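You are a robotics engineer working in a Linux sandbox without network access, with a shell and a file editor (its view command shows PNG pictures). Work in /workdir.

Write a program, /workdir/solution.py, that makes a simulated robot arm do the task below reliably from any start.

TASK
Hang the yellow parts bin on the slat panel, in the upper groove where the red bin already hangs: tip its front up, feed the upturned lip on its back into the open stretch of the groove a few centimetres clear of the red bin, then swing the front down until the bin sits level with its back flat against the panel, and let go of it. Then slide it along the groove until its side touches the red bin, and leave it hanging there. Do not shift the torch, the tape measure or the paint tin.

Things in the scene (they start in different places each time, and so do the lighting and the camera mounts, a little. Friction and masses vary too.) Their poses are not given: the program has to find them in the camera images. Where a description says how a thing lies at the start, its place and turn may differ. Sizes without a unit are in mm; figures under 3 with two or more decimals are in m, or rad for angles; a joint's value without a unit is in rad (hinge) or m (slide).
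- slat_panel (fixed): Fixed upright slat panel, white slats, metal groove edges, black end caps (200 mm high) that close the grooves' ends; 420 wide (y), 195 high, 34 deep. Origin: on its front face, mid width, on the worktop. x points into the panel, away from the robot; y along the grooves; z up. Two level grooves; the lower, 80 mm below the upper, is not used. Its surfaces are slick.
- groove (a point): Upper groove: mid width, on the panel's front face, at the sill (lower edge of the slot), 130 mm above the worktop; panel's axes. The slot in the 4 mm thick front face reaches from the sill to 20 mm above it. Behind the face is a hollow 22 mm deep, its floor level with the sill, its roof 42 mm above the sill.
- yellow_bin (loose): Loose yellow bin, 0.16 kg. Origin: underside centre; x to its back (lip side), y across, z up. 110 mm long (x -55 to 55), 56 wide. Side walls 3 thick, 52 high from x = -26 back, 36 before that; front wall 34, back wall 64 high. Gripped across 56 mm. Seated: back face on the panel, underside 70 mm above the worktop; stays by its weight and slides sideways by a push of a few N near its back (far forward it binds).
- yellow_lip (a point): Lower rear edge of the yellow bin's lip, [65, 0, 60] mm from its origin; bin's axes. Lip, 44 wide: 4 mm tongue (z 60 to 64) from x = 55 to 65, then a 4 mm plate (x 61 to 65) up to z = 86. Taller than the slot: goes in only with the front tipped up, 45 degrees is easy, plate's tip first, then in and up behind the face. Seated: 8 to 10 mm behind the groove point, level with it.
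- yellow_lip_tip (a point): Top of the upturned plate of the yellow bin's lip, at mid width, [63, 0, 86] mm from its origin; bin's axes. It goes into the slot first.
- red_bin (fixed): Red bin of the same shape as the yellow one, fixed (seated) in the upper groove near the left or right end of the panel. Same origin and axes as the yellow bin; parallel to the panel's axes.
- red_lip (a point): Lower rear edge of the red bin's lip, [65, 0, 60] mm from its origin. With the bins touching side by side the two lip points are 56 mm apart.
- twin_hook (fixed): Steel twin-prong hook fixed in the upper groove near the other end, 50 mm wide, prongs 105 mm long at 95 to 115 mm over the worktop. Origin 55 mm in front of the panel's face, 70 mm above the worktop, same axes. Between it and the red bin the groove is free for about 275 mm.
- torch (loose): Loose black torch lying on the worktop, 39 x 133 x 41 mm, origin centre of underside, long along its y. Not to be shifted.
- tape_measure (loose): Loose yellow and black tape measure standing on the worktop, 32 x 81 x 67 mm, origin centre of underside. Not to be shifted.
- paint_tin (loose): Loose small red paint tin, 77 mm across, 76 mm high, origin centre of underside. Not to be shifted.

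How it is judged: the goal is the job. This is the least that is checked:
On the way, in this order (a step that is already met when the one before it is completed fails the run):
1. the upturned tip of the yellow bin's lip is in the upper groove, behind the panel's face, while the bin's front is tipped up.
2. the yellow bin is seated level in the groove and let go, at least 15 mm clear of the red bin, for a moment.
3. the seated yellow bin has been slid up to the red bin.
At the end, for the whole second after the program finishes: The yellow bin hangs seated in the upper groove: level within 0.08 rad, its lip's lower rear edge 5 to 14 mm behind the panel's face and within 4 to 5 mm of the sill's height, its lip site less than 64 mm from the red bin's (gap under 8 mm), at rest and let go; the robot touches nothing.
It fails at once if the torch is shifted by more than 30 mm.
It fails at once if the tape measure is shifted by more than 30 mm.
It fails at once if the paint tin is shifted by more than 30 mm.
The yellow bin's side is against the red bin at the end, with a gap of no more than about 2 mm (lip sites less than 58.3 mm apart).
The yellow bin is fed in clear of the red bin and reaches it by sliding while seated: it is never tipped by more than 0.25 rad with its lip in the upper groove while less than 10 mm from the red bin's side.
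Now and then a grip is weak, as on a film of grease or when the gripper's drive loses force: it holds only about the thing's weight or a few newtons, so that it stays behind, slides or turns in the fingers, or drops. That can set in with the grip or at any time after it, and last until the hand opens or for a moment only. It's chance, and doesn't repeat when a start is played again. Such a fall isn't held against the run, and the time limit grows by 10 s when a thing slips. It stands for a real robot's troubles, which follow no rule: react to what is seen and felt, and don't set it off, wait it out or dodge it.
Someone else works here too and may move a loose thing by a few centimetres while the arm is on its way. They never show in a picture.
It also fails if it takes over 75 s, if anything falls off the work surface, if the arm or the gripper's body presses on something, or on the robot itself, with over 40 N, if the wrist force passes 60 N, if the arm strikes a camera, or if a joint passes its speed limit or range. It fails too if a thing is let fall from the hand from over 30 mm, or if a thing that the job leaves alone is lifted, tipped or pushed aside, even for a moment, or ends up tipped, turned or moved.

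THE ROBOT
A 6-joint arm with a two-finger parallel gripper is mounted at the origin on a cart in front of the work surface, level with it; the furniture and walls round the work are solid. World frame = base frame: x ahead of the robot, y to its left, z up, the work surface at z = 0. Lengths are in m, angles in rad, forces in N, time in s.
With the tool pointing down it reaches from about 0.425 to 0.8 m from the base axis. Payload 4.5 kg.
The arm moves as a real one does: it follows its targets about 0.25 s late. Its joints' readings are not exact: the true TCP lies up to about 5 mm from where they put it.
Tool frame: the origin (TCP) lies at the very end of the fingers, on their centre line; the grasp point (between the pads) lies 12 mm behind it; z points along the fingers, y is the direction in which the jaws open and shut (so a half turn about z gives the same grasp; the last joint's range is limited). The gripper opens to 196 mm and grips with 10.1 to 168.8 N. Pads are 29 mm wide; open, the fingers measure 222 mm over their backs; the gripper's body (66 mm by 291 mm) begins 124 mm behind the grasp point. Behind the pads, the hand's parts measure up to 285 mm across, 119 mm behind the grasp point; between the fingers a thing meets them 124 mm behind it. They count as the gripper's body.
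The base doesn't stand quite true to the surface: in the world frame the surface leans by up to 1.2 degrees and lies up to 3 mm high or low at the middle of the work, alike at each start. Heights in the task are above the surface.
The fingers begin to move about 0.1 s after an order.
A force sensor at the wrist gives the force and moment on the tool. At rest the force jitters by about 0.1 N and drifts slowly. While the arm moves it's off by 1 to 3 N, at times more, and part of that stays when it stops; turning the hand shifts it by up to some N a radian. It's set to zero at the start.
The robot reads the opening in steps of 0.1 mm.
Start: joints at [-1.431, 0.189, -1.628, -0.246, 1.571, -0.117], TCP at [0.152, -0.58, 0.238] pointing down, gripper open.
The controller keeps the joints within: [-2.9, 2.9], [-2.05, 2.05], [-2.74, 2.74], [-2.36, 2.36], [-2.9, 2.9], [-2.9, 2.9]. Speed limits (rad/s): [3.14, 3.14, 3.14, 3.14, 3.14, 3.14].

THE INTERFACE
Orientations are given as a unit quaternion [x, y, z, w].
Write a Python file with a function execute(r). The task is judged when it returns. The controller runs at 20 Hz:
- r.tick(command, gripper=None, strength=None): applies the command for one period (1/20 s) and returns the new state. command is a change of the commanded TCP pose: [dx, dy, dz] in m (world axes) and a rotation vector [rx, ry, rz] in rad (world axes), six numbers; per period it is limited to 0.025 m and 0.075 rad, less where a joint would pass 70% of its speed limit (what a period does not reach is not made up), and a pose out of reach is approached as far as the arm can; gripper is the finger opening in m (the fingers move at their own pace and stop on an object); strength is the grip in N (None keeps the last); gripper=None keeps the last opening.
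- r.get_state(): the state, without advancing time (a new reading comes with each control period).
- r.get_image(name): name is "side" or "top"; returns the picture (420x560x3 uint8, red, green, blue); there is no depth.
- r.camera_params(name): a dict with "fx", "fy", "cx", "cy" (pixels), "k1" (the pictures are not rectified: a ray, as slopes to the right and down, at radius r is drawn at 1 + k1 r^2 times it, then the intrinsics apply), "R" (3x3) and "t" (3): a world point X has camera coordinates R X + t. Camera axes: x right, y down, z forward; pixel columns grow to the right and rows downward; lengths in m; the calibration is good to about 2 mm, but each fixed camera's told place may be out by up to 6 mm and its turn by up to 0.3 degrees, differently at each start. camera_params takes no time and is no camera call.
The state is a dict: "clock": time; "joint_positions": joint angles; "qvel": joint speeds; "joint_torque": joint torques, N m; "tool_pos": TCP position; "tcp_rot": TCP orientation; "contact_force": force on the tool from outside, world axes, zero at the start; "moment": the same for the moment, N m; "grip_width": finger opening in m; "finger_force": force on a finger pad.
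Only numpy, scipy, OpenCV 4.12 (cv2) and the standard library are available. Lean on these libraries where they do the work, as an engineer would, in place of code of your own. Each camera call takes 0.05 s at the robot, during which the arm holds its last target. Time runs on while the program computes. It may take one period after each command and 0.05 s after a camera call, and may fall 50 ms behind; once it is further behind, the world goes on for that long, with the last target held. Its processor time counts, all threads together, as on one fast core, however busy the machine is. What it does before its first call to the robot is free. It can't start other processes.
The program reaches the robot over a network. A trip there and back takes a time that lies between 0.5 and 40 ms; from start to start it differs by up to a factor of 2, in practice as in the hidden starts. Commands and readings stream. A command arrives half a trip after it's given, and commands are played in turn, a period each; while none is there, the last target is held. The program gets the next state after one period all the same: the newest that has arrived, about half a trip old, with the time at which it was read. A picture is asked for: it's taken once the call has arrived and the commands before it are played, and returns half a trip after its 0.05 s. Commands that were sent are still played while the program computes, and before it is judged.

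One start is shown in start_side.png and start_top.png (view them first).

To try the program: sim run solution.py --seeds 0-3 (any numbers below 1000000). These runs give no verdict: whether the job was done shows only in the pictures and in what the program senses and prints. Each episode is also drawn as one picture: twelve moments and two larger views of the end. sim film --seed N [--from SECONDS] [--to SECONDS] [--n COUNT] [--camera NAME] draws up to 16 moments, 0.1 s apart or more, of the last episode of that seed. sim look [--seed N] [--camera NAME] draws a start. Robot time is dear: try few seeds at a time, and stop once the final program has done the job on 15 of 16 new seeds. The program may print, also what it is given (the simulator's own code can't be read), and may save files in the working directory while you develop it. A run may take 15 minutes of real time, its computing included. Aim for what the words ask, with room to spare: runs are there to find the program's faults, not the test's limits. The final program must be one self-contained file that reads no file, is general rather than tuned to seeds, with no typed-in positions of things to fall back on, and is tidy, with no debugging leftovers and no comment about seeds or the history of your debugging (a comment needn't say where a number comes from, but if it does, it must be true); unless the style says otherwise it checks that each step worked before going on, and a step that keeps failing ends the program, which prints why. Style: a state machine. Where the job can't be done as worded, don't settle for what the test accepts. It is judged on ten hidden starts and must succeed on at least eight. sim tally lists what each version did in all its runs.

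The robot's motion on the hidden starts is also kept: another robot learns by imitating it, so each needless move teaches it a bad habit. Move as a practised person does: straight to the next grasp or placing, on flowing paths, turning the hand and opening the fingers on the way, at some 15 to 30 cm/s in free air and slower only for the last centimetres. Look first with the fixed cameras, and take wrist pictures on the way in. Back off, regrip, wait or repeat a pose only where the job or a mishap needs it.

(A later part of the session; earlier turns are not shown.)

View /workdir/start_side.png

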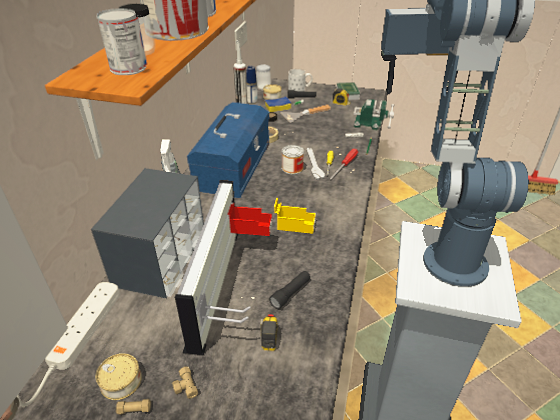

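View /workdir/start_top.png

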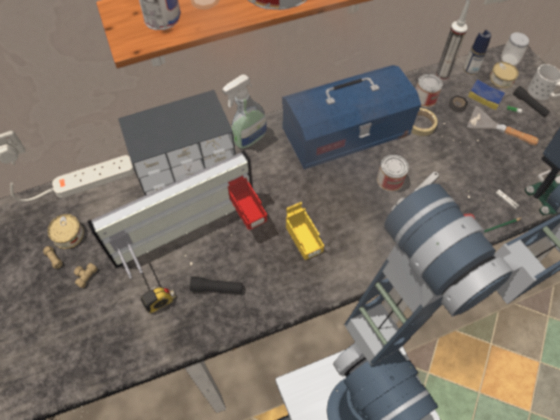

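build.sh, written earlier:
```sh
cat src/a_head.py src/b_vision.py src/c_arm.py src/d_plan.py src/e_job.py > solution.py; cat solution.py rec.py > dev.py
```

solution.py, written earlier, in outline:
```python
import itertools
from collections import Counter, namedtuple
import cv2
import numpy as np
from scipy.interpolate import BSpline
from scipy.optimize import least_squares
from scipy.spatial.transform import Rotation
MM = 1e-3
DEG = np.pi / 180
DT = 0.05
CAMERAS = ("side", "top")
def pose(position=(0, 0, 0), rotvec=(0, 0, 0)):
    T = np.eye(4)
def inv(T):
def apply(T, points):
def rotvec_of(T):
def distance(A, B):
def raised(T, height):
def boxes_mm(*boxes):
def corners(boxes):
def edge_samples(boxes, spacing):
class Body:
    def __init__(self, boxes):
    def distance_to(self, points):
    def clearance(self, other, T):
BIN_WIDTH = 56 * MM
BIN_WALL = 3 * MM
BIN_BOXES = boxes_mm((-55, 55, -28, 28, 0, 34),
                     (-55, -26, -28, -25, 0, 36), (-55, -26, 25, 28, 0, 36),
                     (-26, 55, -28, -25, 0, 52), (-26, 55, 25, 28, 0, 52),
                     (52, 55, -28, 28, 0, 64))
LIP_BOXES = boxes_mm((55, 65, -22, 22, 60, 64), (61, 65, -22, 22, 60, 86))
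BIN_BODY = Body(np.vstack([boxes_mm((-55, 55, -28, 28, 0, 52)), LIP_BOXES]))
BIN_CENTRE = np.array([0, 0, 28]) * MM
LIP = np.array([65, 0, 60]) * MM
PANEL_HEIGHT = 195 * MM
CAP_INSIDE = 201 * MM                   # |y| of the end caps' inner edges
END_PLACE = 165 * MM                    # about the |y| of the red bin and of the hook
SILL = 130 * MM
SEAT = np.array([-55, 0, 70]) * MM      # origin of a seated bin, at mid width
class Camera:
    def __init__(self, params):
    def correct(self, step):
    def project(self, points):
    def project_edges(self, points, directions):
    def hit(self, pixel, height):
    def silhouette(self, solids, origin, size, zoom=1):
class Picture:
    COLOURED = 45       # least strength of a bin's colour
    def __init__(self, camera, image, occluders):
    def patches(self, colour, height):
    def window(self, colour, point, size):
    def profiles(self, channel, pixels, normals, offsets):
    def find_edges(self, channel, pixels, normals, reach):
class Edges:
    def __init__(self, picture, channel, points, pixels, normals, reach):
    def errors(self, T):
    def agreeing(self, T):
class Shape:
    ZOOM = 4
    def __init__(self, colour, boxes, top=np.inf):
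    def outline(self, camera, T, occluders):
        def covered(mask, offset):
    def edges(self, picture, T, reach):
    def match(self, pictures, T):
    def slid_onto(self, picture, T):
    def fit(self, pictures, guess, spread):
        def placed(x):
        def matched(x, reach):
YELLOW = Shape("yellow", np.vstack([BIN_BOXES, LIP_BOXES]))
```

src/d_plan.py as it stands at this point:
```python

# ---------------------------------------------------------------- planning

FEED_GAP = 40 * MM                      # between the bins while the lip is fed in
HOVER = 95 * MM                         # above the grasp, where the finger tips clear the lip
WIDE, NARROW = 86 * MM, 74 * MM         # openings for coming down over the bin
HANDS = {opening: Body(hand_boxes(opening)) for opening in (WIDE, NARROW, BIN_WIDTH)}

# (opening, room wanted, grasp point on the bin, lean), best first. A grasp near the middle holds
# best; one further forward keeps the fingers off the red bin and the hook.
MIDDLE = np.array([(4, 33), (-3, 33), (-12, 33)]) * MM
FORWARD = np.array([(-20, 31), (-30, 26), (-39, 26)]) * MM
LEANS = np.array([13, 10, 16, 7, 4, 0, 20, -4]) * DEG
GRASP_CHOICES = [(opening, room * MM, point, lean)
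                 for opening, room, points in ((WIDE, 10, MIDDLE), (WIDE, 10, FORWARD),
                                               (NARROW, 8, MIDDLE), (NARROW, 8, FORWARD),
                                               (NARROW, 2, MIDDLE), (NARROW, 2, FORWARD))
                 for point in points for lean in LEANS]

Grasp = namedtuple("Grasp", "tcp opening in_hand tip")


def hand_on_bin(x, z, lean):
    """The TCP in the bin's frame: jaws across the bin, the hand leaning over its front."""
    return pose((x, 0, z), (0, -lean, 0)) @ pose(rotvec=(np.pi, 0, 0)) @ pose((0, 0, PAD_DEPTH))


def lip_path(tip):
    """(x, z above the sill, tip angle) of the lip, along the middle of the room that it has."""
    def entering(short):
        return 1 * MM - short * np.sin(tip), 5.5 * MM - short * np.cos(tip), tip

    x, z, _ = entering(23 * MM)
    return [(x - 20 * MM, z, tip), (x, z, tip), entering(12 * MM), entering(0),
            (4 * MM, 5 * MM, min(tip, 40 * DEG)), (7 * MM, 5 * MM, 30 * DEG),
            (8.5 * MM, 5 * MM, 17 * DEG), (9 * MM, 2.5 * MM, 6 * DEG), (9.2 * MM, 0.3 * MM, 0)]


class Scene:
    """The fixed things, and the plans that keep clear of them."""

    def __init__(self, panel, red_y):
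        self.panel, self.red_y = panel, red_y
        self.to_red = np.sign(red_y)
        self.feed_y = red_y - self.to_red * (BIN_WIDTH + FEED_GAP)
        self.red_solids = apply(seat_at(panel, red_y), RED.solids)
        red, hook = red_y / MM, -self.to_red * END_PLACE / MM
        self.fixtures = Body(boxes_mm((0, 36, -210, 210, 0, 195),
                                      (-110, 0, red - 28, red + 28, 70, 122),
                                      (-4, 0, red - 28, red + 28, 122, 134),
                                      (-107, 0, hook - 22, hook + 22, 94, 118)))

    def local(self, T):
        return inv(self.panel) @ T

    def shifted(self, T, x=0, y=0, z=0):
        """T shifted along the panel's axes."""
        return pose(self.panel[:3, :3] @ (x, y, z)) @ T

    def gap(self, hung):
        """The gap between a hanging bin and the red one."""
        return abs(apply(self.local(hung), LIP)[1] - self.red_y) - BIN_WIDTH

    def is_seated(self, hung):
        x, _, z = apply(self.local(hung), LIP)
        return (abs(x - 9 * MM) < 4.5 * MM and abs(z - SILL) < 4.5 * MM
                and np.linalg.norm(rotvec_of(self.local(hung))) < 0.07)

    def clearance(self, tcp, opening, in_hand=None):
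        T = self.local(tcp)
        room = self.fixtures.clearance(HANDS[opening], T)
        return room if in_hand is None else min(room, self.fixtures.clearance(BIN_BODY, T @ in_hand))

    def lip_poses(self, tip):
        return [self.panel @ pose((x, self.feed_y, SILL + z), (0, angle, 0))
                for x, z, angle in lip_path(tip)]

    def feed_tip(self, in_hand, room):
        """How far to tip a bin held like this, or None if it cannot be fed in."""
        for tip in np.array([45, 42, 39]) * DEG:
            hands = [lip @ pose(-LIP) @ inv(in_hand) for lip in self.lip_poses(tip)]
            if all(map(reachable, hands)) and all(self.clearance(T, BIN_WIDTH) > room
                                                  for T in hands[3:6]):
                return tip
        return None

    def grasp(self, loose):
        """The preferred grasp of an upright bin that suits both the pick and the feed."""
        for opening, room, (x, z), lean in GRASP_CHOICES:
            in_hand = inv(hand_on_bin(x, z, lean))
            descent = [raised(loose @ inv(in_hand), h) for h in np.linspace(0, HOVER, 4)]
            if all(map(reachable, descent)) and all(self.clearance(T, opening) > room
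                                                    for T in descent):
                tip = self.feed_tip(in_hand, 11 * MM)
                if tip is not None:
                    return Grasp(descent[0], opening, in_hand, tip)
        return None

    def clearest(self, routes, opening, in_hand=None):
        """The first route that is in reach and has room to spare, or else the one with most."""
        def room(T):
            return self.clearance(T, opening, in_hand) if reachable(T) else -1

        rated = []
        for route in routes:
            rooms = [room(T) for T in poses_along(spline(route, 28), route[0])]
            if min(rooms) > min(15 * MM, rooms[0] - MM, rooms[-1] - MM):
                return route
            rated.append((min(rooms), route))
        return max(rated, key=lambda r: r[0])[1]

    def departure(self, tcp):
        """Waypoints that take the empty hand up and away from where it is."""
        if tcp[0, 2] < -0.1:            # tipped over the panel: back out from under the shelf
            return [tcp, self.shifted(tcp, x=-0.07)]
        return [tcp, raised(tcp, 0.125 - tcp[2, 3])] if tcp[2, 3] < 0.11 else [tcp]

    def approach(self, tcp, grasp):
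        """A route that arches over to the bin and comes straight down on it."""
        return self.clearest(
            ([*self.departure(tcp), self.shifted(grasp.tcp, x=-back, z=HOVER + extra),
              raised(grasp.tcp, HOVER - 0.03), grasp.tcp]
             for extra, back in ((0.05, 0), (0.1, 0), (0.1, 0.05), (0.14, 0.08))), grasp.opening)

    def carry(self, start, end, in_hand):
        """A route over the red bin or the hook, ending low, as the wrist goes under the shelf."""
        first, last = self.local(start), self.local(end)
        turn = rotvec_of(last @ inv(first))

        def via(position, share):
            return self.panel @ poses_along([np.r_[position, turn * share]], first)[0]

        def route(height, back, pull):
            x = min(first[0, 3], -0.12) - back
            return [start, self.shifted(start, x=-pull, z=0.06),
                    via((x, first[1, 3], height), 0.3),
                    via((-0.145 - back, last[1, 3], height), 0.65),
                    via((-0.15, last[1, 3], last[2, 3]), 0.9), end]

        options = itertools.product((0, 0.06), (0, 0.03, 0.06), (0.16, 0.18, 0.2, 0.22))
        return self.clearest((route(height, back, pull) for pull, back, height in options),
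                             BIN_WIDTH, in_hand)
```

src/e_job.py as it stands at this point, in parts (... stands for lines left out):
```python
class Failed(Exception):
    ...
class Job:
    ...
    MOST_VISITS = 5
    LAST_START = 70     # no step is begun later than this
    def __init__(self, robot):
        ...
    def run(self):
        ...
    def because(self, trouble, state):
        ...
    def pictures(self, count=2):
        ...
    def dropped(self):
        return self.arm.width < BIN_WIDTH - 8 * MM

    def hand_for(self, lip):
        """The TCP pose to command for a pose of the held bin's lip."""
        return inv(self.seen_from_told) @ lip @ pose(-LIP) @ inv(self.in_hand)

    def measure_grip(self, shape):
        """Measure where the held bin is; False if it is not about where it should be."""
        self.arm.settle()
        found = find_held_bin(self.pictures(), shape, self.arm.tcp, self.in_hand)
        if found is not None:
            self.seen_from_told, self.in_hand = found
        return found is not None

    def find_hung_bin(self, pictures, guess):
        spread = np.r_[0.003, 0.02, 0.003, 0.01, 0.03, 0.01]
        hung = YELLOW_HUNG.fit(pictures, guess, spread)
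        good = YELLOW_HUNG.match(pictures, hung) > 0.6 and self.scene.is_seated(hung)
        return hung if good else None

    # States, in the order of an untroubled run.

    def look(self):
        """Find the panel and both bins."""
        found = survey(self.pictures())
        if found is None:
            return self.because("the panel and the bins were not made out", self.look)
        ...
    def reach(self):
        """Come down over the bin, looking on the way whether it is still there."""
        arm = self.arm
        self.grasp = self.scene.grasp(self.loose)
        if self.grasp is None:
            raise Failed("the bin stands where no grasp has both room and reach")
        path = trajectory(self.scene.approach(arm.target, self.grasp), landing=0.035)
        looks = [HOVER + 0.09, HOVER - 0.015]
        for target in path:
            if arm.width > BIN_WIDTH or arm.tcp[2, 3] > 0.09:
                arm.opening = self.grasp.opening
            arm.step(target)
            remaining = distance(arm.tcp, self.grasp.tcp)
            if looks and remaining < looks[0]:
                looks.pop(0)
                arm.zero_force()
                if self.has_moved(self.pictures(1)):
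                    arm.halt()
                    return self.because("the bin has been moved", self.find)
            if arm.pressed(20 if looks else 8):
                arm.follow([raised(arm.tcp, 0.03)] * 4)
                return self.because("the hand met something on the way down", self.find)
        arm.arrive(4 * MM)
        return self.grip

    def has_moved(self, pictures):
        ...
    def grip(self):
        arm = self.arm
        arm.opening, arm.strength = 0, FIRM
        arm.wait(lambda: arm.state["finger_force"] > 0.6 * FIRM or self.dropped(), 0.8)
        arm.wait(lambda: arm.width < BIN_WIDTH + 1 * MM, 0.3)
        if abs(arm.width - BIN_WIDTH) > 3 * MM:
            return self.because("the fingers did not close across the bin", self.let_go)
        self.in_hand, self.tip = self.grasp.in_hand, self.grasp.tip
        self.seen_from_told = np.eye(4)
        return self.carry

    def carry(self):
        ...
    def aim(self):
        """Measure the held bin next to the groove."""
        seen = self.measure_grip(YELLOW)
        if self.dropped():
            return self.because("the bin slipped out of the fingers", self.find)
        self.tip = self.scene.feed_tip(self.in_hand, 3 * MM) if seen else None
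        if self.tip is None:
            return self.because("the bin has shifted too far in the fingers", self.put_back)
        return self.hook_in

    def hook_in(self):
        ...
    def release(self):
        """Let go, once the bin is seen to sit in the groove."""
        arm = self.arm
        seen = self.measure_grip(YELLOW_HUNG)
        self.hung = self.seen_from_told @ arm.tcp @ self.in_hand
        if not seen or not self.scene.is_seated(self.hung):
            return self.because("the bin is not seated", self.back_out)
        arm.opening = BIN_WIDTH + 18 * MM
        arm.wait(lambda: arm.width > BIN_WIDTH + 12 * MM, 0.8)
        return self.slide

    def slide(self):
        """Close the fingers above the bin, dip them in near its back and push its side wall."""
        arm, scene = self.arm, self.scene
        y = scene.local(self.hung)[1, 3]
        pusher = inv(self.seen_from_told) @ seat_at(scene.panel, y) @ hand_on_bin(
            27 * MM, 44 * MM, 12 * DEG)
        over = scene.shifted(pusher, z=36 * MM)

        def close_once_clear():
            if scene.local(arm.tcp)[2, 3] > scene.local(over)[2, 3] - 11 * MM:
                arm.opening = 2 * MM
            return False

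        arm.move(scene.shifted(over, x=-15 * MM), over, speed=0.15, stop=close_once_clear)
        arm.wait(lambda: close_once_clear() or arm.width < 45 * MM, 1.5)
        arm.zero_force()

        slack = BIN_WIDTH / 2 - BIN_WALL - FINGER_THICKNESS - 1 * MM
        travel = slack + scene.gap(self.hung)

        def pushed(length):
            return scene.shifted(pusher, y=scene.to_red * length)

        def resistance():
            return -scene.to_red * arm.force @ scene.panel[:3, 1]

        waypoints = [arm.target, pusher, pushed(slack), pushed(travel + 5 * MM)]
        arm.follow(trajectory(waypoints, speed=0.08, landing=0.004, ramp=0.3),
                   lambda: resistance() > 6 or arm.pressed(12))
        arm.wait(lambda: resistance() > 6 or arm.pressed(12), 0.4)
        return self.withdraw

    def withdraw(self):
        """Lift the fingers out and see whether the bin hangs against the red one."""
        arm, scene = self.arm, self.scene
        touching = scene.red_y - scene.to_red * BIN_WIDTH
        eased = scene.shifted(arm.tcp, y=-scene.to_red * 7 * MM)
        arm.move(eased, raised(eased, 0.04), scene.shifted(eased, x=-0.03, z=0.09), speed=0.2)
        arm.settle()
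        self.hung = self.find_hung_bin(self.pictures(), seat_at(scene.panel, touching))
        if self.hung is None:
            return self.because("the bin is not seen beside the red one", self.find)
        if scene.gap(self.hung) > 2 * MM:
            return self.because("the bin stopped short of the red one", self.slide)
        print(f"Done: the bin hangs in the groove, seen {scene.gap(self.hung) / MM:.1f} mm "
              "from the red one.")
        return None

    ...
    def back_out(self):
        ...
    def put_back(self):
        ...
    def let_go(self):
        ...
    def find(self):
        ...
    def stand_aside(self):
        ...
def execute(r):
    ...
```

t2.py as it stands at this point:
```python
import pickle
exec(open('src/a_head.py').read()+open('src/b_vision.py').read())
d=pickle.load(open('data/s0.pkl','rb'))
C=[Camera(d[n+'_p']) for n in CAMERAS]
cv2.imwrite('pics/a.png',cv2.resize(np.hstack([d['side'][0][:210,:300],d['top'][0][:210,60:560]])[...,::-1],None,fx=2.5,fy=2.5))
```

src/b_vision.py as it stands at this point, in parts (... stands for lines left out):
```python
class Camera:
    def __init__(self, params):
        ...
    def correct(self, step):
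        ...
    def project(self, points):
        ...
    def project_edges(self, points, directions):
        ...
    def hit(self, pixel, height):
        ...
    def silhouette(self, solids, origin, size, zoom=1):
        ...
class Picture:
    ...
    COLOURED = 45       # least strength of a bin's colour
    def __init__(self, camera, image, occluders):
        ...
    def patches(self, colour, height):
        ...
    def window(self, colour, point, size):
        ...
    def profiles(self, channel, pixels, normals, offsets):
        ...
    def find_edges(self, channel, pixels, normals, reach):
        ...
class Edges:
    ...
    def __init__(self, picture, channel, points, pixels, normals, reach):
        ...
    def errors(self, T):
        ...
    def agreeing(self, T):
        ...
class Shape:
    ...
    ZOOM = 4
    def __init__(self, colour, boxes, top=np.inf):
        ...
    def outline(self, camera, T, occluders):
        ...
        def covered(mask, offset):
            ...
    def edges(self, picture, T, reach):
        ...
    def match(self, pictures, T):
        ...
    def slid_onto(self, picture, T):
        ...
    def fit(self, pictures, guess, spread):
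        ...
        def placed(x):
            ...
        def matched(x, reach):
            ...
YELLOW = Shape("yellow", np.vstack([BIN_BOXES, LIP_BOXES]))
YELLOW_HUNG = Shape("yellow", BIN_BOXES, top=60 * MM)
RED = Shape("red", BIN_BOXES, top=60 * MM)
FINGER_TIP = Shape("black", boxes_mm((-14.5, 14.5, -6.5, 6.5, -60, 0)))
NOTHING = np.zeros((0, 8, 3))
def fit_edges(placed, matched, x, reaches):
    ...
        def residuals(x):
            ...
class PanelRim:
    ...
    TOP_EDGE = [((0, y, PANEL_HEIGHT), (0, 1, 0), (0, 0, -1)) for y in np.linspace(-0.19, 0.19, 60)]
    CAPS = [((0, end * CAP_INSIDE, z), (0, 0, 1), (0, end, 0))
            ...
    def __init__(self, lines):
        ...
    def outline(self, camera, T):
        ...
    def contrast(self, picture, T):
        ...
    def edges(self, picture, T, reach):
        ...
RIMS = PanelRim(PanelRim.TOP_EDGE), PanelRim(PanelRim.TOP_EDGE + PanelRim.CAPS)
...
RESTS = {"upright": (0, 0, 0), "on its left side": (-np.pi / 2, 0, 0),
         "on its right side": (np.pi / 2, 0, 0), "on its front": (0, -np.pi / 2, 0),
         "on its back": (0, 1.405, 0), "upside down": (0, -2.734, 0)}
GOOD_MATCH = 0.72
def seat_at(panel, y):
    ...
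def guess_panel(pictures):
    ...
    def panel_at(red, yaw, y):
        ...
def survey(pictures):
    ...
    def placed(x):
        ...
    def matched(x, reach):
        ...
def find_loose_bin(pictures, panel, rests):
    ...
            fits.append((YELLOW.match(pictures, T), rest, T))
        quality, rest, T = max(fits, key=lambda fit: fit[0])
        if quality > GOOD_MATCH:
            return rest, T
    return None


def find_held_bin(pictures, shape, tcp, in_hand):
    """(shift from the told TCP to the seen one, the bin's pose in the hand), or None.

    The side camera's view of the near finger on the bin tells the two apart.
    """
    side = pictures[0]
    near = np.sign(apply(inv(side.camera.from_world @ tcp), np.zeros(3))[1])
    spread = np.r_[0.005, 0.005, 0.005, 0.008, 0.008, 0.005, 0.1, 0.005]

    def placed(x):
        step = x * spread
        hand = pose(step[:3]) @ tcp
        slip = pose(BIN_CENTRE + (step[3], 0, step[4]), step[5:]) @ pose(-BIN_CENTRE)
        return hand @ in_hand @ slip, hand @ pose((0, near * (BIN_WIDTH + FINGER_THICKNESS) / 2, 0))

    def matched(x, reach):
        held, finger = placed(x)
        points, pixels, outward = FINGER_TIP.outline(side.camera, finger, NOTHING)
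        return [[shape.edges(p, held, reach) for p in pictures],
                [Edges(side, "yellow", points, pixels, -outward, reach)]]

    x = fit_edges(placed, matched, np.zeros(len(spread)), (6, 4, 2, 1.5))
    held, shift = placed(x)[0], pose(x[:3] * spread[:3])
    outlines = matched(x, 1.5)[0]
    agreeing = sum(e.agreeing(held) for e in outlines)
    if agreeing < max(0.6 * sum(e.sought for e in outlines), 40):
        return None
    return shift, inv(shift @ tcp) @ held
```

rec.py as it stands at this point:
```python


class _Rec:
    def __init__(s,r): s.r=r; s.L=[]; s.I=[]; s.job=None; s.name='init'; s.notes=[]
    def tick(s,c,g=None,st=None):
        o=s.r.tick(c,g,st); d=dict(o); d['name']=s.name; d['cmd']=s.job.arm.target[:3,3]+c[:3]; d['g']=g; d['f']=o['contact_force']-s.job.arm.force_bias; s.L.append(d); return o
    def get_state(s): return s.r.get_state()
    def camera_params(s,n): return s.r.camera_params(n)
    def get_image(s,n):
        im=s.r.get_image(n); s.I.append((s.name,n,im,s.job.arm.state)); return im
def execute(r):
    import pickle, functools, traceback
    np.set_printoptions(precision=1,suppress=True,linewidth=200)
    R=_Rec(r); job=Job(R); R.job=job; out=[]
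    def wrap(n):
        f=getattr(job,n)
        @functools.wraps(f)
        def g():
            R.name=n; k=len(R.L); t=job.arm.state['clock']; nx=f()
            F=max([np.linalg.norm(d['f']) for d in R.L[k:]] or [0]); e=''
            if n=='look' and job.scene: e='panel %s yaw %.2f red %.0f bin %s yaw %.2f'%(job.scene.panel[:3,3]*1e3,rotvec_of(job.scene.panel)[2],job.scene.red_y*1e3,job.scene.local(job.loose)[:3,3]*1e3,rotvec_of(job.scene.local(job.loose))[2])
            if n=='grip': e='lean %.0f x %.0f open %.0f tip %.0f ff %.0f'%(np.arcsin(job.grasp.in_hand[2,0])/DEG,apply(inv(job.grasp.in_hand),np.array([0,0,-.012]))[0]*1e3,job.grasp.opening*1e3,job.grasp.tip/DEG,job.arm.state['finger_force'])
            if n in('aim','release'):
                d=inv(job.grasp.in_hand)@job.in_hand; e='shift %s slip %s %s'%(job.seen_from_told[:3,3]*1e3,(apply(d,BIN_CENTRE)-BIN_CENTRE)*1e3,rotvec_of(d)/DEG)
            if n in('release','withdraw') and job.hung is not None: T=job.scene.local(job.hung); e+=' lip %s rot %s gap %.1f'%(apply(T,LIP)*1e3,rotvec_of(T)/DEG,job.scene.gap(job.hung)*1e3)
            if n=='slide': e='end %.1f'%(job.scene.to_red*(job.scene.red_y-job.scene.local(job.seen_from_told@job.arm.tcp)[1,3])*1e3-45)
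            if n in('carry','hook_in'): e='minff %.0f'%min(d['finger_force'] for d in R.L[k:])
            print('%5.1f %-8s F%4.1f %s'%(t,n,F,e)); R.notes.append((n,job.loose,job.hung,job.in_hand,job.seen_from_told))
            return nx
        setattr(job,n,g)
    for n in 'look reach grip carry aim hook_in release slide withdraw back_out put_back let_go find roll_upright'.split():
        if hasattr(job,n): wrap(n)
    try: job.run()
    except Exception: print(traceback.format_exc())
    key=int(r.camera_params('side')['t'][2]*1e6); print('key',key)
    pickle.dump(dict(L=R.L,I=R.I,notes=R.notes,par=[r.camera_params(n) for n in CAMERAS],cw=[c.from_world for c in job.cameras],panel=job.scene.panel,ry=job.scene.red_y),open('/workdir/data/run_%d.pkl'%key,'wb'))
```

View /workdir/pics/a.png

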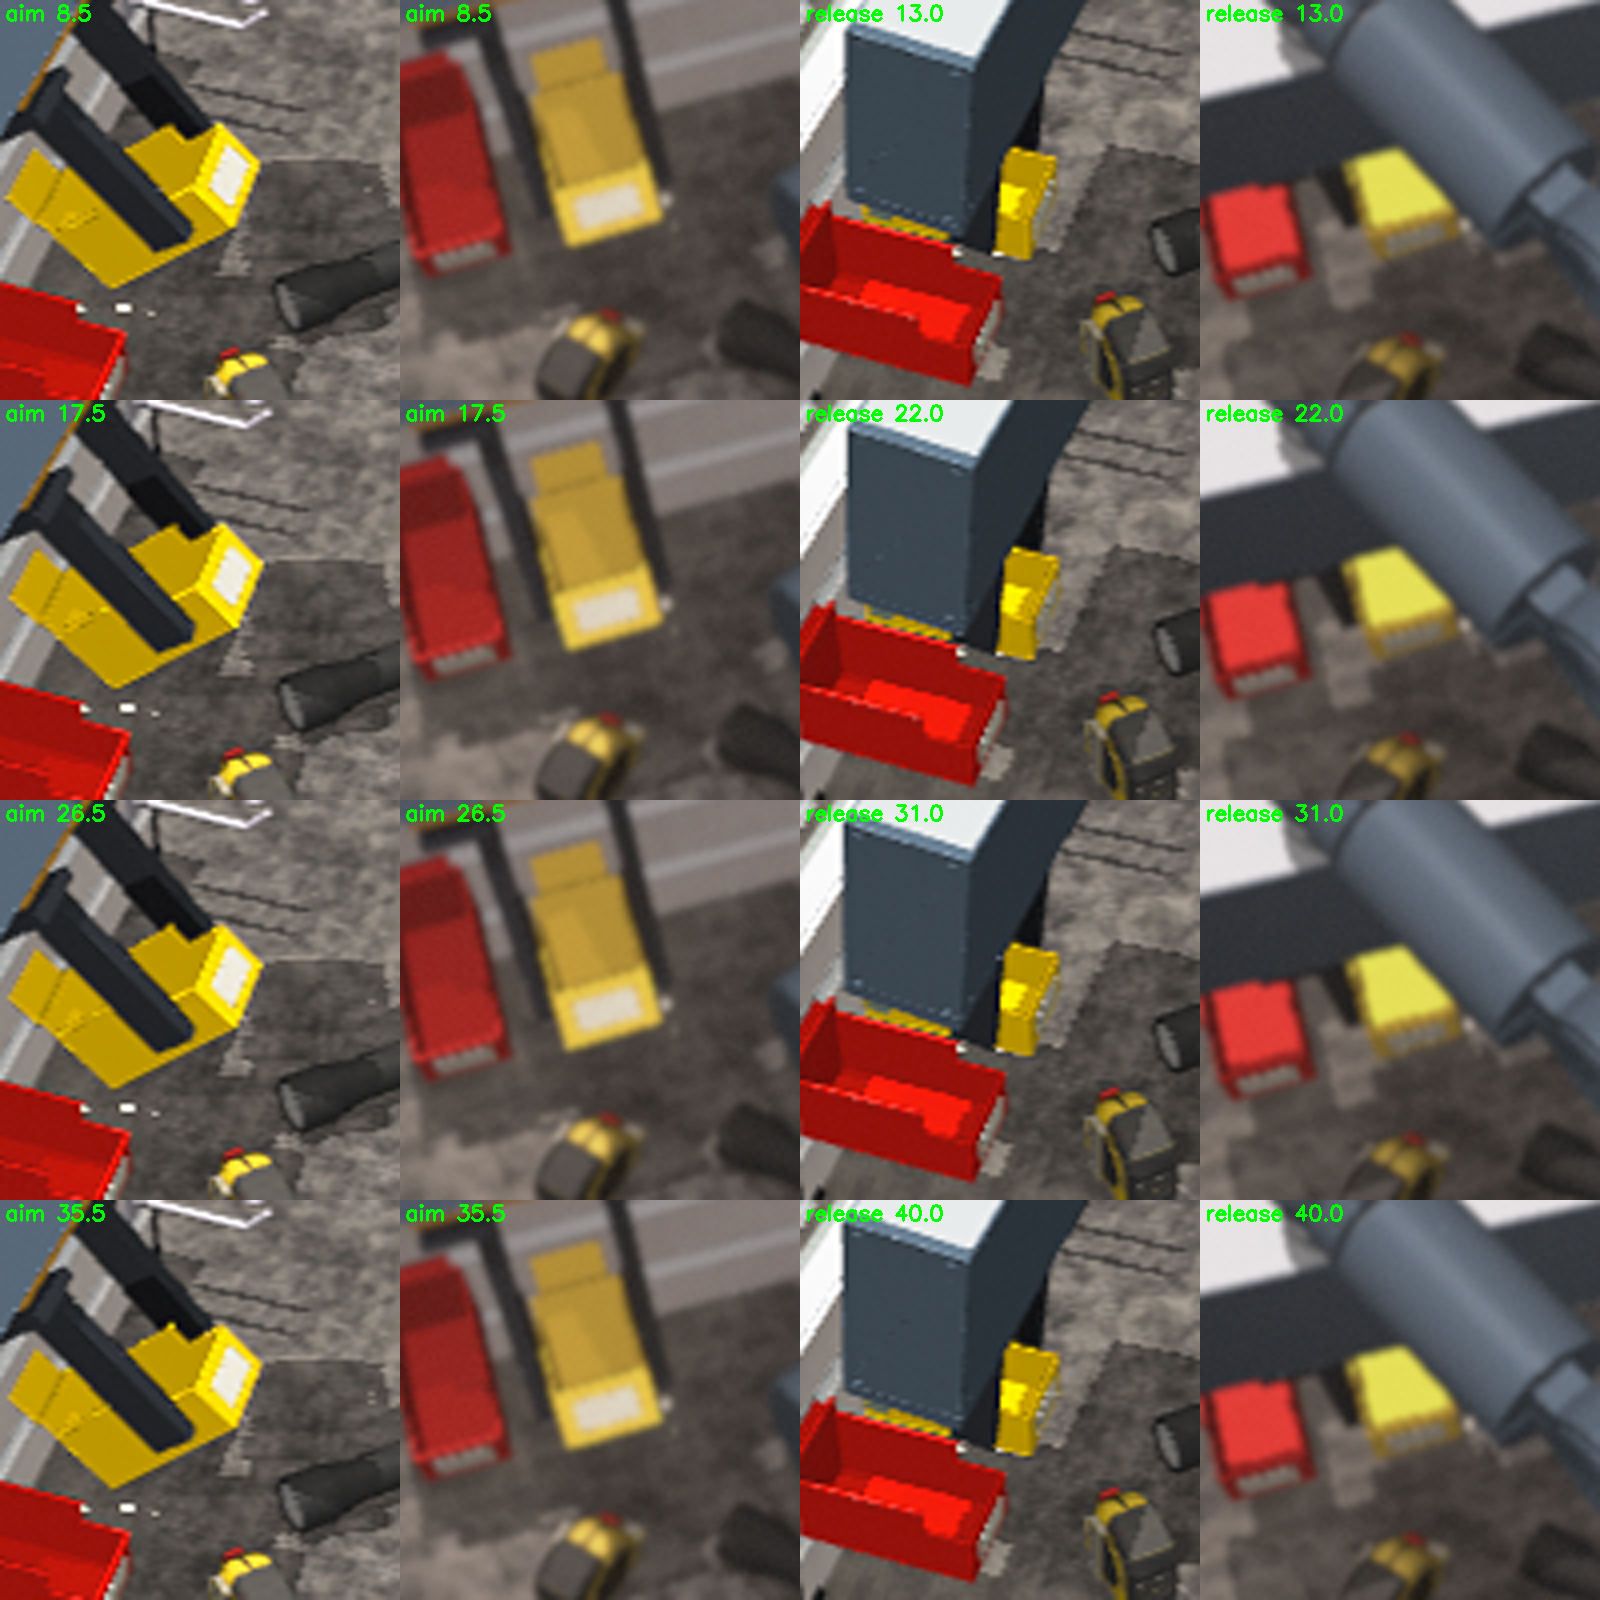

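```bash
cd /workdir; cat > t8.py <<'E'
import pickle,sys
from solution import *
np.set_printoptions(precision=1,suppress=True,linewidth=220)
rows=[]
for k in sys.argv[1:]:
    d=pickle.load(open(f'data/run_{k}.pkl','rb'))
    C={n:Camera(p) for n,p in zip(CAMERAS,d['par'])}
    for c,w in zip(C.values(),d['cw']): c.from_world=w
    S=Scene(d['panel'],d['ry']); H=d['notes'][-1][2]; row=[]
    for name,n,im,s in d['I'][-2:]:
        o=C[n].project(apply(S.panel,np.array([-.055,S.red_y-S.to_red*.028,.1]))).astype(int)-36
        t=cv2.resize(im[o[1]:o[1]+72,o[0]:o[0]+72,::-1],None,fx=9,fy=9,interpolation=cv2.INTER_CUBIC)
        for M,T in ((RED,seat_at(S.panel,S.red_y)),(YELLOW_HUNG,H)):
          for q in M.outline(C[n],T,NOTHING)[1]: cv2.circle(t,tuple(((q-o+.5)*9).astype(int)),1,(255,255,0),-1)
        row.append(t)
    rows.append(np.vstack(row))
cv2.imwrite('pics/a.png',np.hstack(rows))
E
python3 t8.py 1307730 1299102 1304666
```

View /workdir/pics/a.png

View /workdir/pics/film_20_4.png

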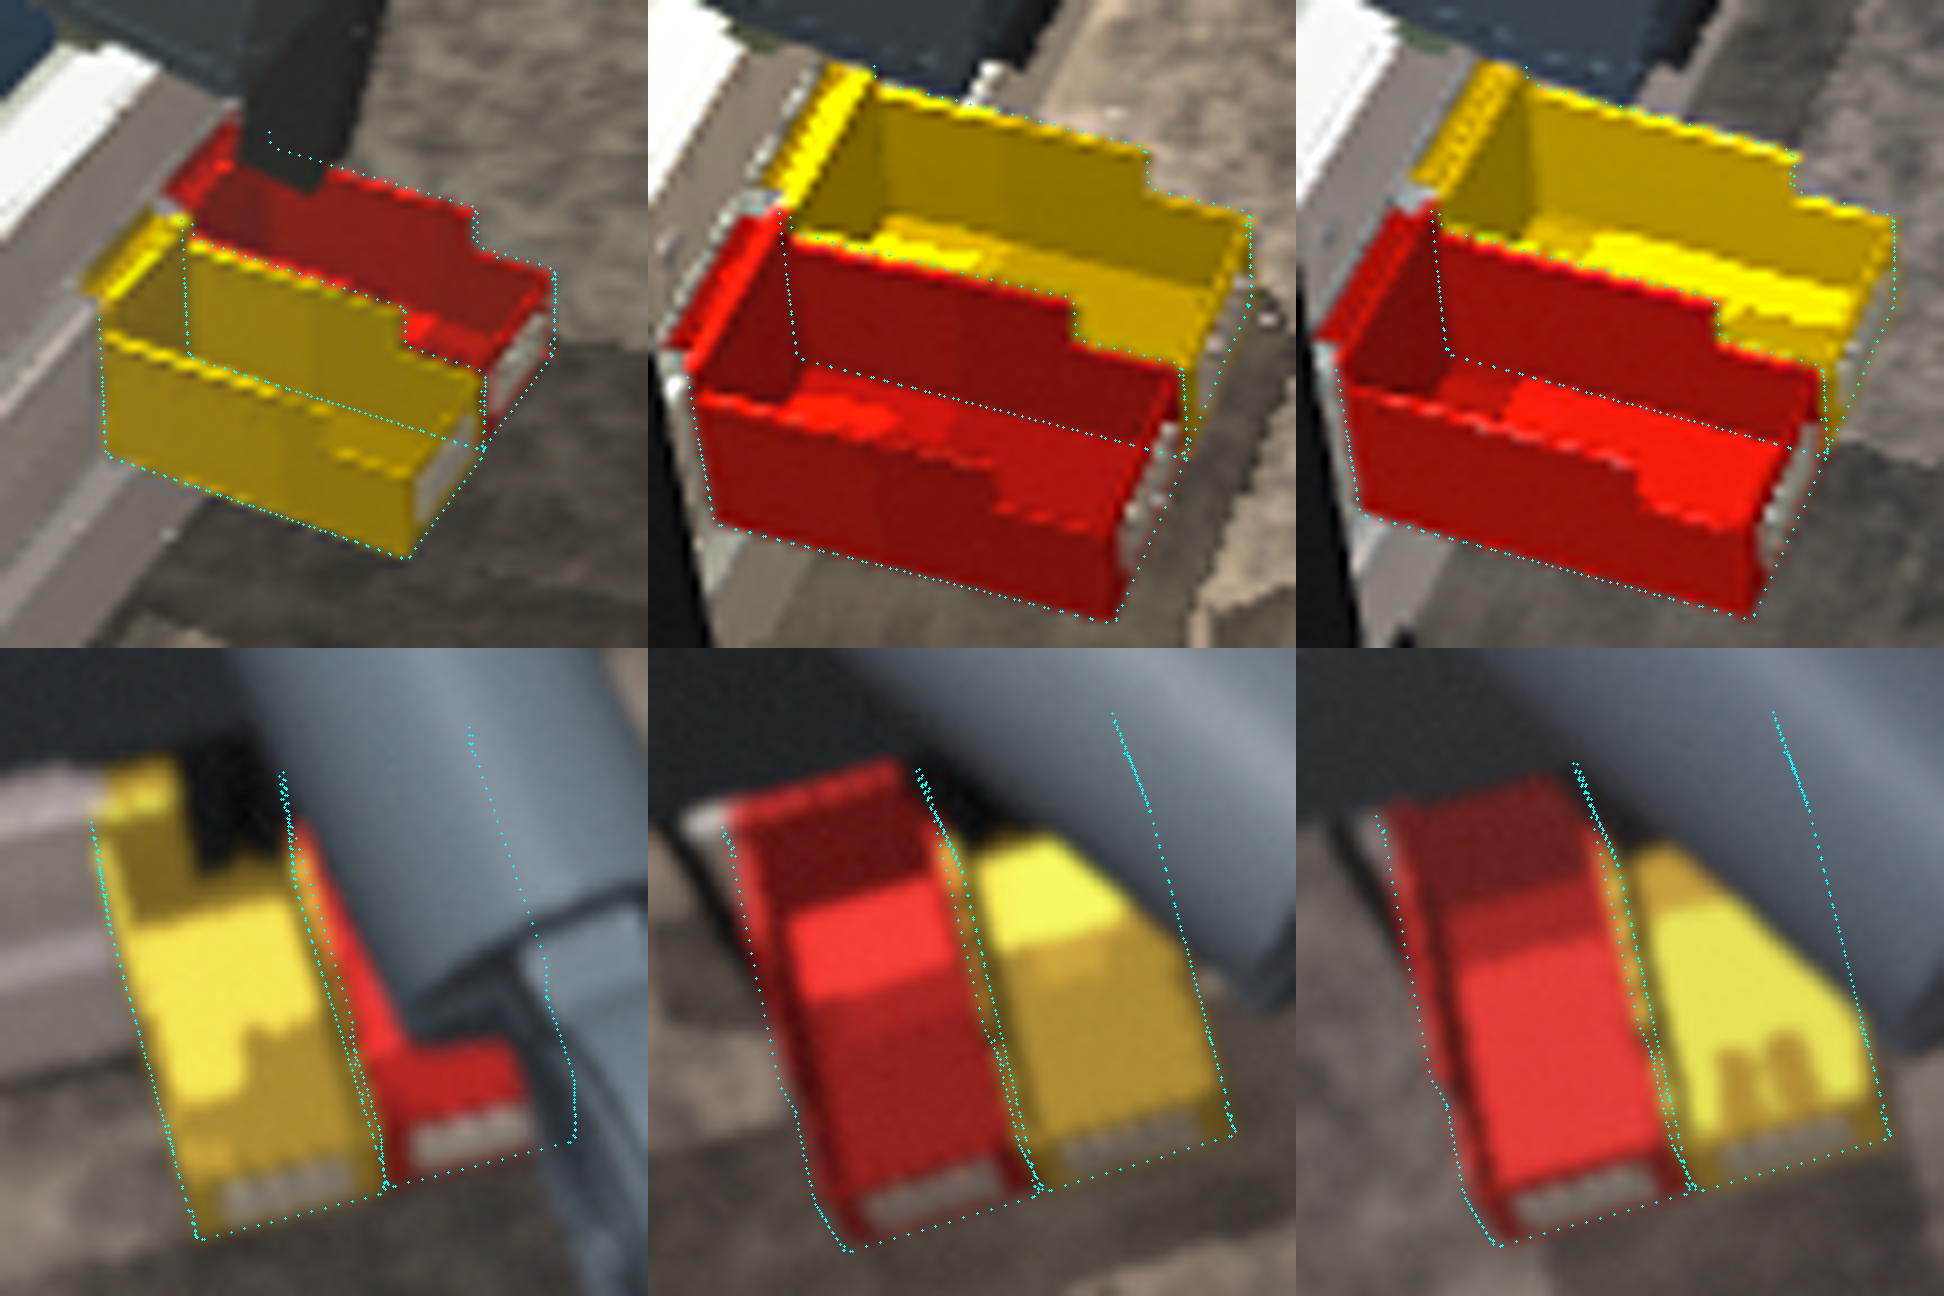

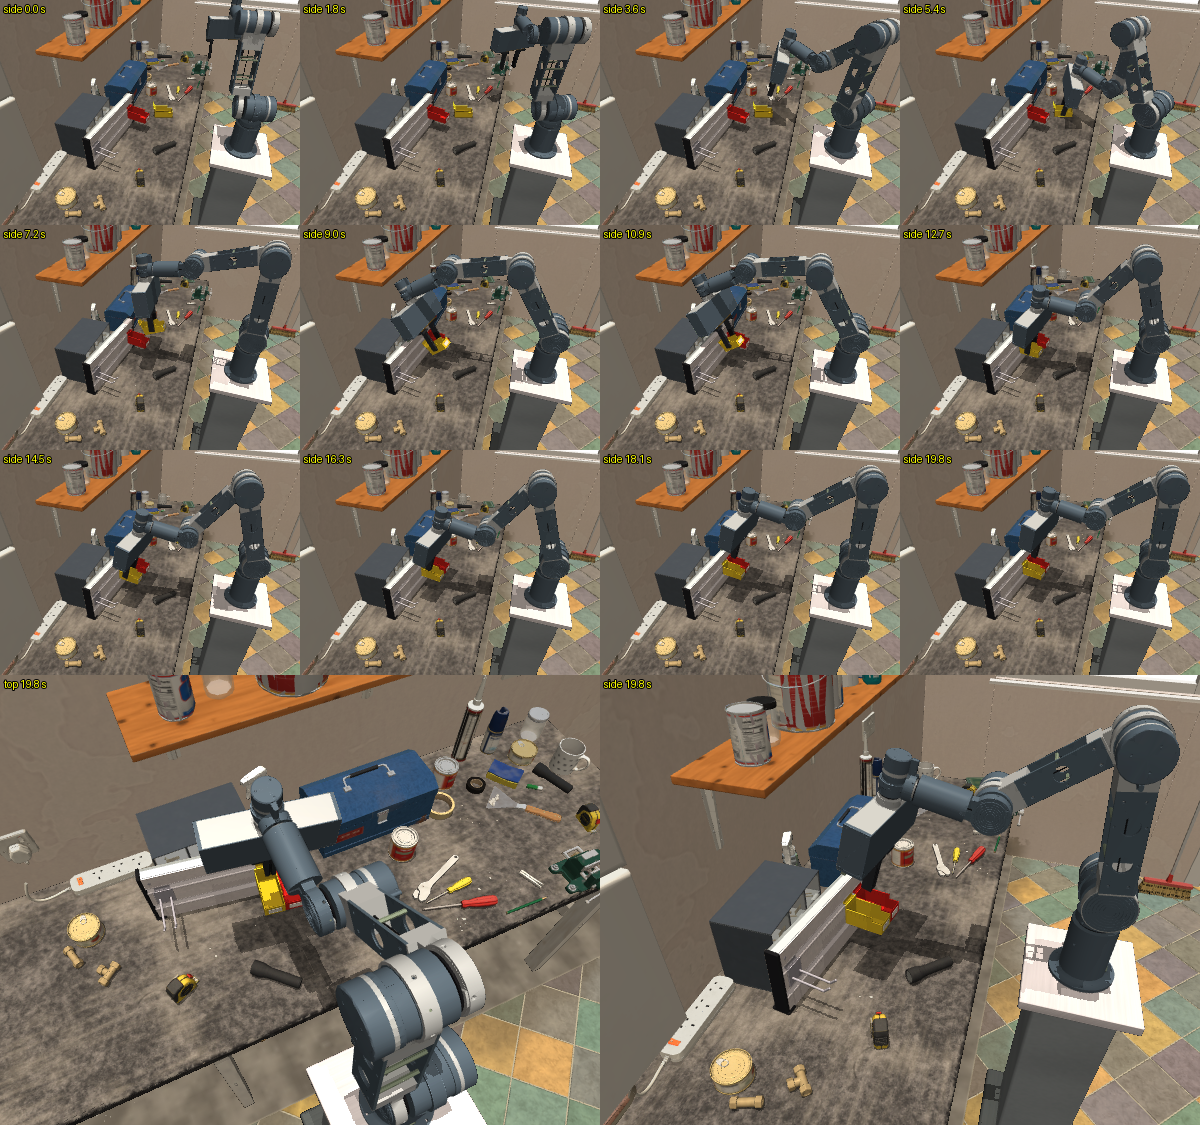

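```bash
cd /workdir; cat > ed.py <<'E'
def sub(f,a,b):
    f='src/'+f; s=open(f).read(); assert s.count(a)==1,(f,a,s.count(a)); open(f,'w').write(s.replace(a,b))
def between(f,a,b,new):
    f='src/'+f; s=open(f).read(); i=s.index(a); j=s.index(b,i); open(f,'w').write(s[:i]+new+s[j:])
E
python3 - <<'E'
from ed import *
sub('d_plan.py','''            (4 * MM, 5 * MM, min(tip, 40 * DEG)), (7 * MM, 5 * MM, 30 * DEG),
            (8.5 * MM, 5 * MM, 17 * DEG), (9 * MM, 2.5 * MM, 6 * DEG), (9.2 * MM, 0.3 * MM, 0)]''',
'''            (3.5 * MM, 5 * MM, min(tip, 40 * DEG)), (6 * MM, 5 * MM, 30 * DEG),
            (7 * MM, 5 * MM, 17 * DEG), (7.5 * MM, 3.5 * MM, 5 * DEG), (8.5 * MM, 0, 0)]''')
between('e_job.py','    def measure_grip','    # States, in the order','''    def find_hung_bin(self, pictures, y):
        """The bin's pose if it is seen seated in the groove near y, else None."""
        spread = np.r_[0.001, 0.02, 0.001, 0.004, 0.008, 0.004]
        hung = YELLOW_HUNG.fit(pictures, seat_at(self.scene.panel, y), spread)
        good = YELLOW_HUNG.match(pictures, hung) > 0.6 and self.scene.is_seated(hung)
        return hung if good else None

''')
between('e_job.py','        seen = self.measure_grip(YELLOW)','        if self.tip is None','''        arm = self.arm
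        arm.settle()
        if self.dropped():
            return self.because("the bin slipped out of the fingers", self.find)
        found = find_held_bin(self.pictures(), arm.tcp, self.in_hand)
        if found is None:
            return self.because("the bin is not seen where it should be held", self.put_back)
        self.seen_from_told, self.in_hand = found
        self.tip = self.scene.feed_tip(self.in_hand, 3 * MM)
''')
between('e_job.py','        seen = self.measure_grip(YELLOW_HUNG)','            return self.because("the bin is not seated"','''        arm.arrive(1.5 * MM)
        self.hung = self.find_hung_bin(self.pictures(), self.scene.feed_y)
        if self.hung is None:
''')
between('e_job.py','        waypoints = [arm.target, pusher','        return self.withdraw','''        arm.move(pusher, pushed(slack), pushed(travel - 3 * MM), speed=0.08, landing=0.008,
                 ramp=0.3, stop=lambda: arm.pressed(9))
        if not arm.pressed(9):
            arm.zero_force()
            creep = (pushed(travel + extra) for extra in np.arange(-3, 7, 0.35) * MM)
            arm.follow(creep, lambda: resistance() > 3)
''')
sub('e_job.py','self.find_hung_bin(self.pictures(), seat_at(scene.panel, touching))','self.find_hung_bin(self.pictures(), touching)')
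sub('e_job.py','if scene.gap(self.hung) > 2 * MM','if scene.gap(self.hung) > 2.5 * MM')
sub('b_vision.py','def find_held_bin(pictures, shape, tcp','def find_held_bin(pictures, tcp')
sub('b_vision.py','[[shape.edges(p, held','[[YELLOW.edges(p, held')
s=open('rec.py').read()
s=s.replace("if n in('aim','release'):","if n=='aim':").replace("            if n in('carry','hook_in')","            if n in('release','withdraw') and job.hung is not None: e+=' iou %.2f'%YELLOW_HUNG.match(job.lastp,job.hung)\n            if n in('carry','hook_in')")
s=s.replace("    def wrap(n):","    pf=job.pictures\n    def pics(*a):\n        job.lastp=pf(*a); return job.lastp\n    job.pictures=pics\n    def wrap(n):")
open('rec.py','w').write(s)
E
sh build.sh; sim run dev.py --seeds 0-3 | grep -v drawn;  sim run dev.py --seeds 7-10 | grep -v drawn
```

```text
seed 0: ran (19.64 s, 0.15 s of it while the program computed)
  peaks (forces smoothed over 0.04 s; joint_speed as a share of its limit): {'wrist_N': 7.85, 'joint_speed': 0.51}
  printed:
      0.0 look     F 0.0 panel [643.5 140.9  -3.1] yaw -0.18 red -159 bin [ -92.  -270.9   -0. ] yaw 0.34
      0.0 reach    F 6.3 
      4.9 grip     F 3.1 lean 13 x 4 open 86 tip 45 ff 35
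      5.3 carry    F 4.6 minff 35
      7.7 aim      F 3.0 shift [ 3.3 -1.1  0.2] slip [-4.3 -0.  -1.1] [ 0.1 -0.6 -0.1]
      8.4 hook_in  F 6.3 minff 35
     12.5 release  F 3.2  lip [  8.8 -64.3 131.6] rot [ 0.   0.1 -0.1] gap 39.1 iou 0.85
     13.0 slide    F 4.2 end 1.2
    Done: the bin hangs in the groove, seen 1.1 mm from the red one.
     16.7 withdraw F 6.7  lip [   8.5 -102.3  130.1] rot [-0.  -0.2 -0.1] gap 1.1 iou 0.88
    key 1293064
seed 1: ran (19.23 s, 0.22 s of it while the program computed)
  peaks (forces smoothed over 0.04 s; joint_speed as a share of its limit): {'wrist_N': 7.98, 'joint_speed': 0.56}
  printed:
      0.0 look     F 0.0 panel [626.7 218.9  -3.3] yaw 0.16 red -170 bin [-178.  -299.9    0. ] yaw -0.20
      0.0 reach    F 4.4 
      4.8 grip     F 6.4 lean 13 x 4 open 86 tip 45 ff 33
      5.1 carry    F 7.1 minff 35
      7.5 aim      F 6.4 shift [2.1 0.4 0.3] slip [-2.1  0.  -0.2] [ 0.1 -0.  -0. ]
      8.1 hook_in  F 2.9 minff 35
     12.3 release  F 5.0  lip [  8.6 -75.2 131.3] rot [ 0. -0. -0.] gap 38.9 iou 0.87
     12.7 slide    F 5.1 end 1.6
    Done: the bin hangs in the groove, seen 0.8 mm from the red one.
     16.3 withdraw F 6.5  lip [   9.2 -113.3  129.9] rot [ 0.  -0.3 -0.2] gap 0.8 iou 0.91
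    key 1318413
seed 2: ran (21.9 s, 0.19 s of it while the program computed)
  peaks (forces smoothed over 0.04 s; joint_speed as a share of its limit): {'wrist_N': 7.67, 'joint_speed': 0.39}; upsets: ['yellow_bin was moved 19 mm at 3.6 s']
  printed:
      0.0 look     F 0.0 panel [628.1 223.1  -2.1] yaw -0.14 red -161 bin [ -66.3 -306.     0. ] yaw 0.74
    3.8 s: the bin has been moved; next: find
      0.0 reach    F 4.7 
      3.8 find     F 2.8 
      4.4 reach    F 3.8 
      6.8 grip     F 4.1 lean 13 x 4 open 86 tip 45 ff 34
      7.1 carry    F 5.4 minff 35
      9.9 aim      F 4.4 shift [8.8 1.5 0.6] slip [-8.4 -0.  -1.4] [ 0.2 -0.3 -0.2]
     10.5 hook_in  F 1.8 minff 35
     14.7 release  F 2.3  lip [  9.  -65.7 131.7] rot [ 0.   0.1 -0.1] gap 39.6 iou 0.84
     15.2 slide    F 5.2 end 0.1
    Done: the bin hangs in the groove, seen 1.7 mm from the red one.
     19.0 withdraw F 7.4  lip [   9.  -103.7  130.5] rot [-0.  -0.2 -0.1] gap 1.7 iou 0.88
    key 1299105
seed 3: ran (20.63 s, 0.15 s of it while the program computed)
  peaks (forces smoothed over 0.04 s; joint_speed as a share of its limit): {'wrist_N': 8.05, 'joint_speed': 0.53}; upsets: ['yellow_bin was moved 25 mm at 2.2 s']
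  printed:
      0.0 look     F 0.0 panel [624.4 122.5  -0.7] yaw 0.03 red -169 bin [-109.1 -289.6    0. ] yaw -0.33
    2.9 s: the bin has been moved; next: find
      0.0 reach    F 4.9 
      2.9 find     F 4.7 
      3.6 reach    F 4.3 
      5.9 grip     F 5.6 lean 13 x 4 open 86 tip 45 ff 34
      6.2 carry    F 5.5 minff 35
      8.6 aim      F 4.7 shift [ 4.6 -5.8  2. ] slip [-8.3 -0.  -4.8] [ 0.1 -0.2 -0.1]
      9.3 hook_in  F 1.9 minff 35
     13.6 release  F 2.1  lip [  9.  -73.4 131.8] rot [ 0.1 -0.1 -0.1] gap 39.8 iou 0.87
     14.0 slide    F 4.5 end 1.3
    Done: the bin hangs in the groove, seen 0.9 mm from the red one.
     17.7 withdraw F 7.1  lip [   9.  -112.3  130. ] rot [-0.  -0.3 -0.2] gap 0.9 iou 0.89
    key 1296875
4 run
seed 7: ran (19.82 s, 0.19 s of it while the program computed)
  peaks (forces smoothed over 0.04 s; joint_speed as a share of its limit): {'wrist_N': 7.16, 'joint_speed': 0.41}
  printed:
      0.0 look     F 0.0 panel [645.3 193.4  -1.5] yaw -0.10 red -166 bin [ -58.4 -428.3   -0. ] yaw 0.22
      0.0 reach    F 4.5 
      4.7 grip     F 3.6 lean 13 x 4 open 86 tip 45 ff 34
      5.0 carry    F 6.1 minff 13
      7.9 aim      F 4.1 shift [ 4.8 -0.2  2. ] slip [-6.2  0.  -5.9] [-0.  -0.2 -0. ]
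      8.6 hook_in  F 2.4 minff 35
     12.8 release  F 1.9  lip [  9.  -70.2 131.8] rot [ 0.   0.1 -0.1] gap 39.4 iou 0.85
     13.3 slide    F 3.3 end 1.0
    Done: the bin hangs in the groove, seen 1.5 mm from the red one.
     16.9 withdraw F 6.2  lip [   8.6 -108.1  130.3] rot [-0.  -0.2 -0.1] gap 1.5 iou 0.88
    key 1271331
seed 8: ran (62.54 s, 0.25 s of it while the program computed)
  peaks (forces smoothed over 0.04 s; joint_speed as a share of its limit): {'wrist_N': 20.59, 'joint_speed': 0.61}; upsets: ['yellow_bin was moved 16 mm at 2.9 s']
  printed:
      0.0 look     F 0.0 panel [601.9 192.1  -1. ] yaw 0.10 red 162 bin [-209.5 -296.6    0. ] yaw -0.17
    3.9 s: the bin has been moved; next: find
      0.0 reach    F 4.2 
      3.9 find     F 3.1 
      4.6 reach    F 4.0 
      6.7 grip     F 6.8 lean 10 x 4 open 86 tip 45 ff 35
      7.0 carry    F 7.3 minff 35
      9.7 aim      F 6.6 shift [ 3.3 -8.9  0.4] slip [-4.1 -0.   3. ] [ 0.  -0.4 -0.3]
    16.4 s: the lip jammed; next: back_out
     10.4 hook_in  F18.4 minff 35
     16.4 back_out F12.8 
     20.1 aim      F 0.6 shift [ 2.9 -8.4  1. ] slip [-3.5 -0.   2.9] [-0.  -2.6 -0.4]
    26.4 s: the lip jammed; next: back_out
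     20.5 hook_in  F17.7 minff 35
     26.4 back_out F12.9 
     30.2 aim      F 1.0 shift [ 3.3 -8.4  0.7] slip [-3.7 -0.   2.8] [-0.1 -5.6 -0.4]
    36.5 s: the lip jammed; next: back_out
     30.7 hook_in  F17.2 minff 35
     36.5 back_out F13.0 
     40.0 aim      F 1.1 shift [ 3.3 -8.2  0.8] slip [-3.6 -0.   2.7] [-0.1 -8.2 -0.4]
    46.4 s: the lip jammed; next: back_out
     40.5 hook_in  F21.6 minff 35
     46.4 back_out F12.6 
    50.5 s: the bin has shifted too far in the fingers; next: put_back
     50.0 aim      F 0.7 shift [ 3.2 -8.2  1. ] slip [-2.7 -0.   2.3] [ -0.1 -11.3  -0.4]
     50.5 put_back F12.0 
     55.6 let_go   F12.0 
     55.9 find     F 0.0 
     55.9 reach    F 4.5 
     58.1 grip     F 8.4 lean 10 x 4 open 86 tip 45 ff 35
     58.5 carry    F 8.1 minff 35
    Stopped: 'aim' keeps failing, last because the bin has shifted too far in the fingers.
    key 1308117
seed 9: ran (21.13 s, 0.09 s of it while the program computed)
  peaks (forces smoothed over 0.04 s; joint_speed as a share of its limit): {'wrist_N': 9.71, 'joint_speed': 0.5}; upsets: ['yellow_bin was moved 22 mm at 2.6 s']
  printed:
      0.0 look     F 0.0 panel [655.7 146.7  -2.9] yaw 0.10 red 168 bin [-137.2 -286.5   -0. ] yaw -0.59
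    2.9 s: the bin has been moved; next: find
      0.0 reach    F 6.8 
      2.9 find     F 6.0 
      3.5 reach    F 4.3 
      5.7 grip     F 4.5 lean 13 x 4 open 86 tip 45 ff 34
      6.0 carry    F 4.9 minff 35
      9.0 aim      F 5.0 shift [ 7.4  1.8 -1.5] slip [-8.8 -0.   2.7] [-0.1  0.  -0. ]
      9.6 hook_in  F 2.0 minff 35
     13.7 release  F 5.4  lip [  9.9  69.2 129.9] rot [ 0.  -0.1 -0. ] gap 42.8 iou 0.85
     14.4 slide    F 4.8 end 0.9
    Done: the bin hangs in the groove, seen -0.7 mm from the red one.
     18.2 withdraw F 8.7  lip [ 10.2 112.7 129.6] rot [ 0.  -0.1  0. ] gap -0.7 iou 0.88
    key 1277104
seed 10: ran (18.88 s, 0.22 s of it while the program computed)
  peaks (forces smoothed over 0.04 s; joint_speed as a share of its limit): {'wrist_N': 8.24, 'joint_speed': 0.56}
  printed:
      0.0 look     F 0.0 panel [654.2 140.1  -3. ] yaw -0.13 red -160 bin [-224.7 -355.5    0. ] yaw -0.51
      0.0 reach    F 3.2 
      4.0 grip     F 3.2 lean 7 x 4 open 86 tip 45 ff 34
      4.3 carry    F 5.3 minff 35
      7.0 aim      F 3.8 shift [2.9 2.4 0.4] slip [-0.4  0.  -2.2] [ 0.1 -0.1 -0.3]
      7.6 hook_in  F 2.4 minff 35
     11.8 release  F 1.8  lip [  8.9 -64.2 131.9] rot [ 0.   0.  -0.1] gap 39.8 iou 0.87
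     12.2 slide    F 4.7 end 1.1
    Done: the bin hangs in the groove, seen 1.1 mm from the red one.
     16.0 withdraw F 7.2  lip [   9.  -102.8  130.1] rot [-0.  -0.2 -0.1] gap 1.1 iou 0.89
    key 1310496
4 run
```

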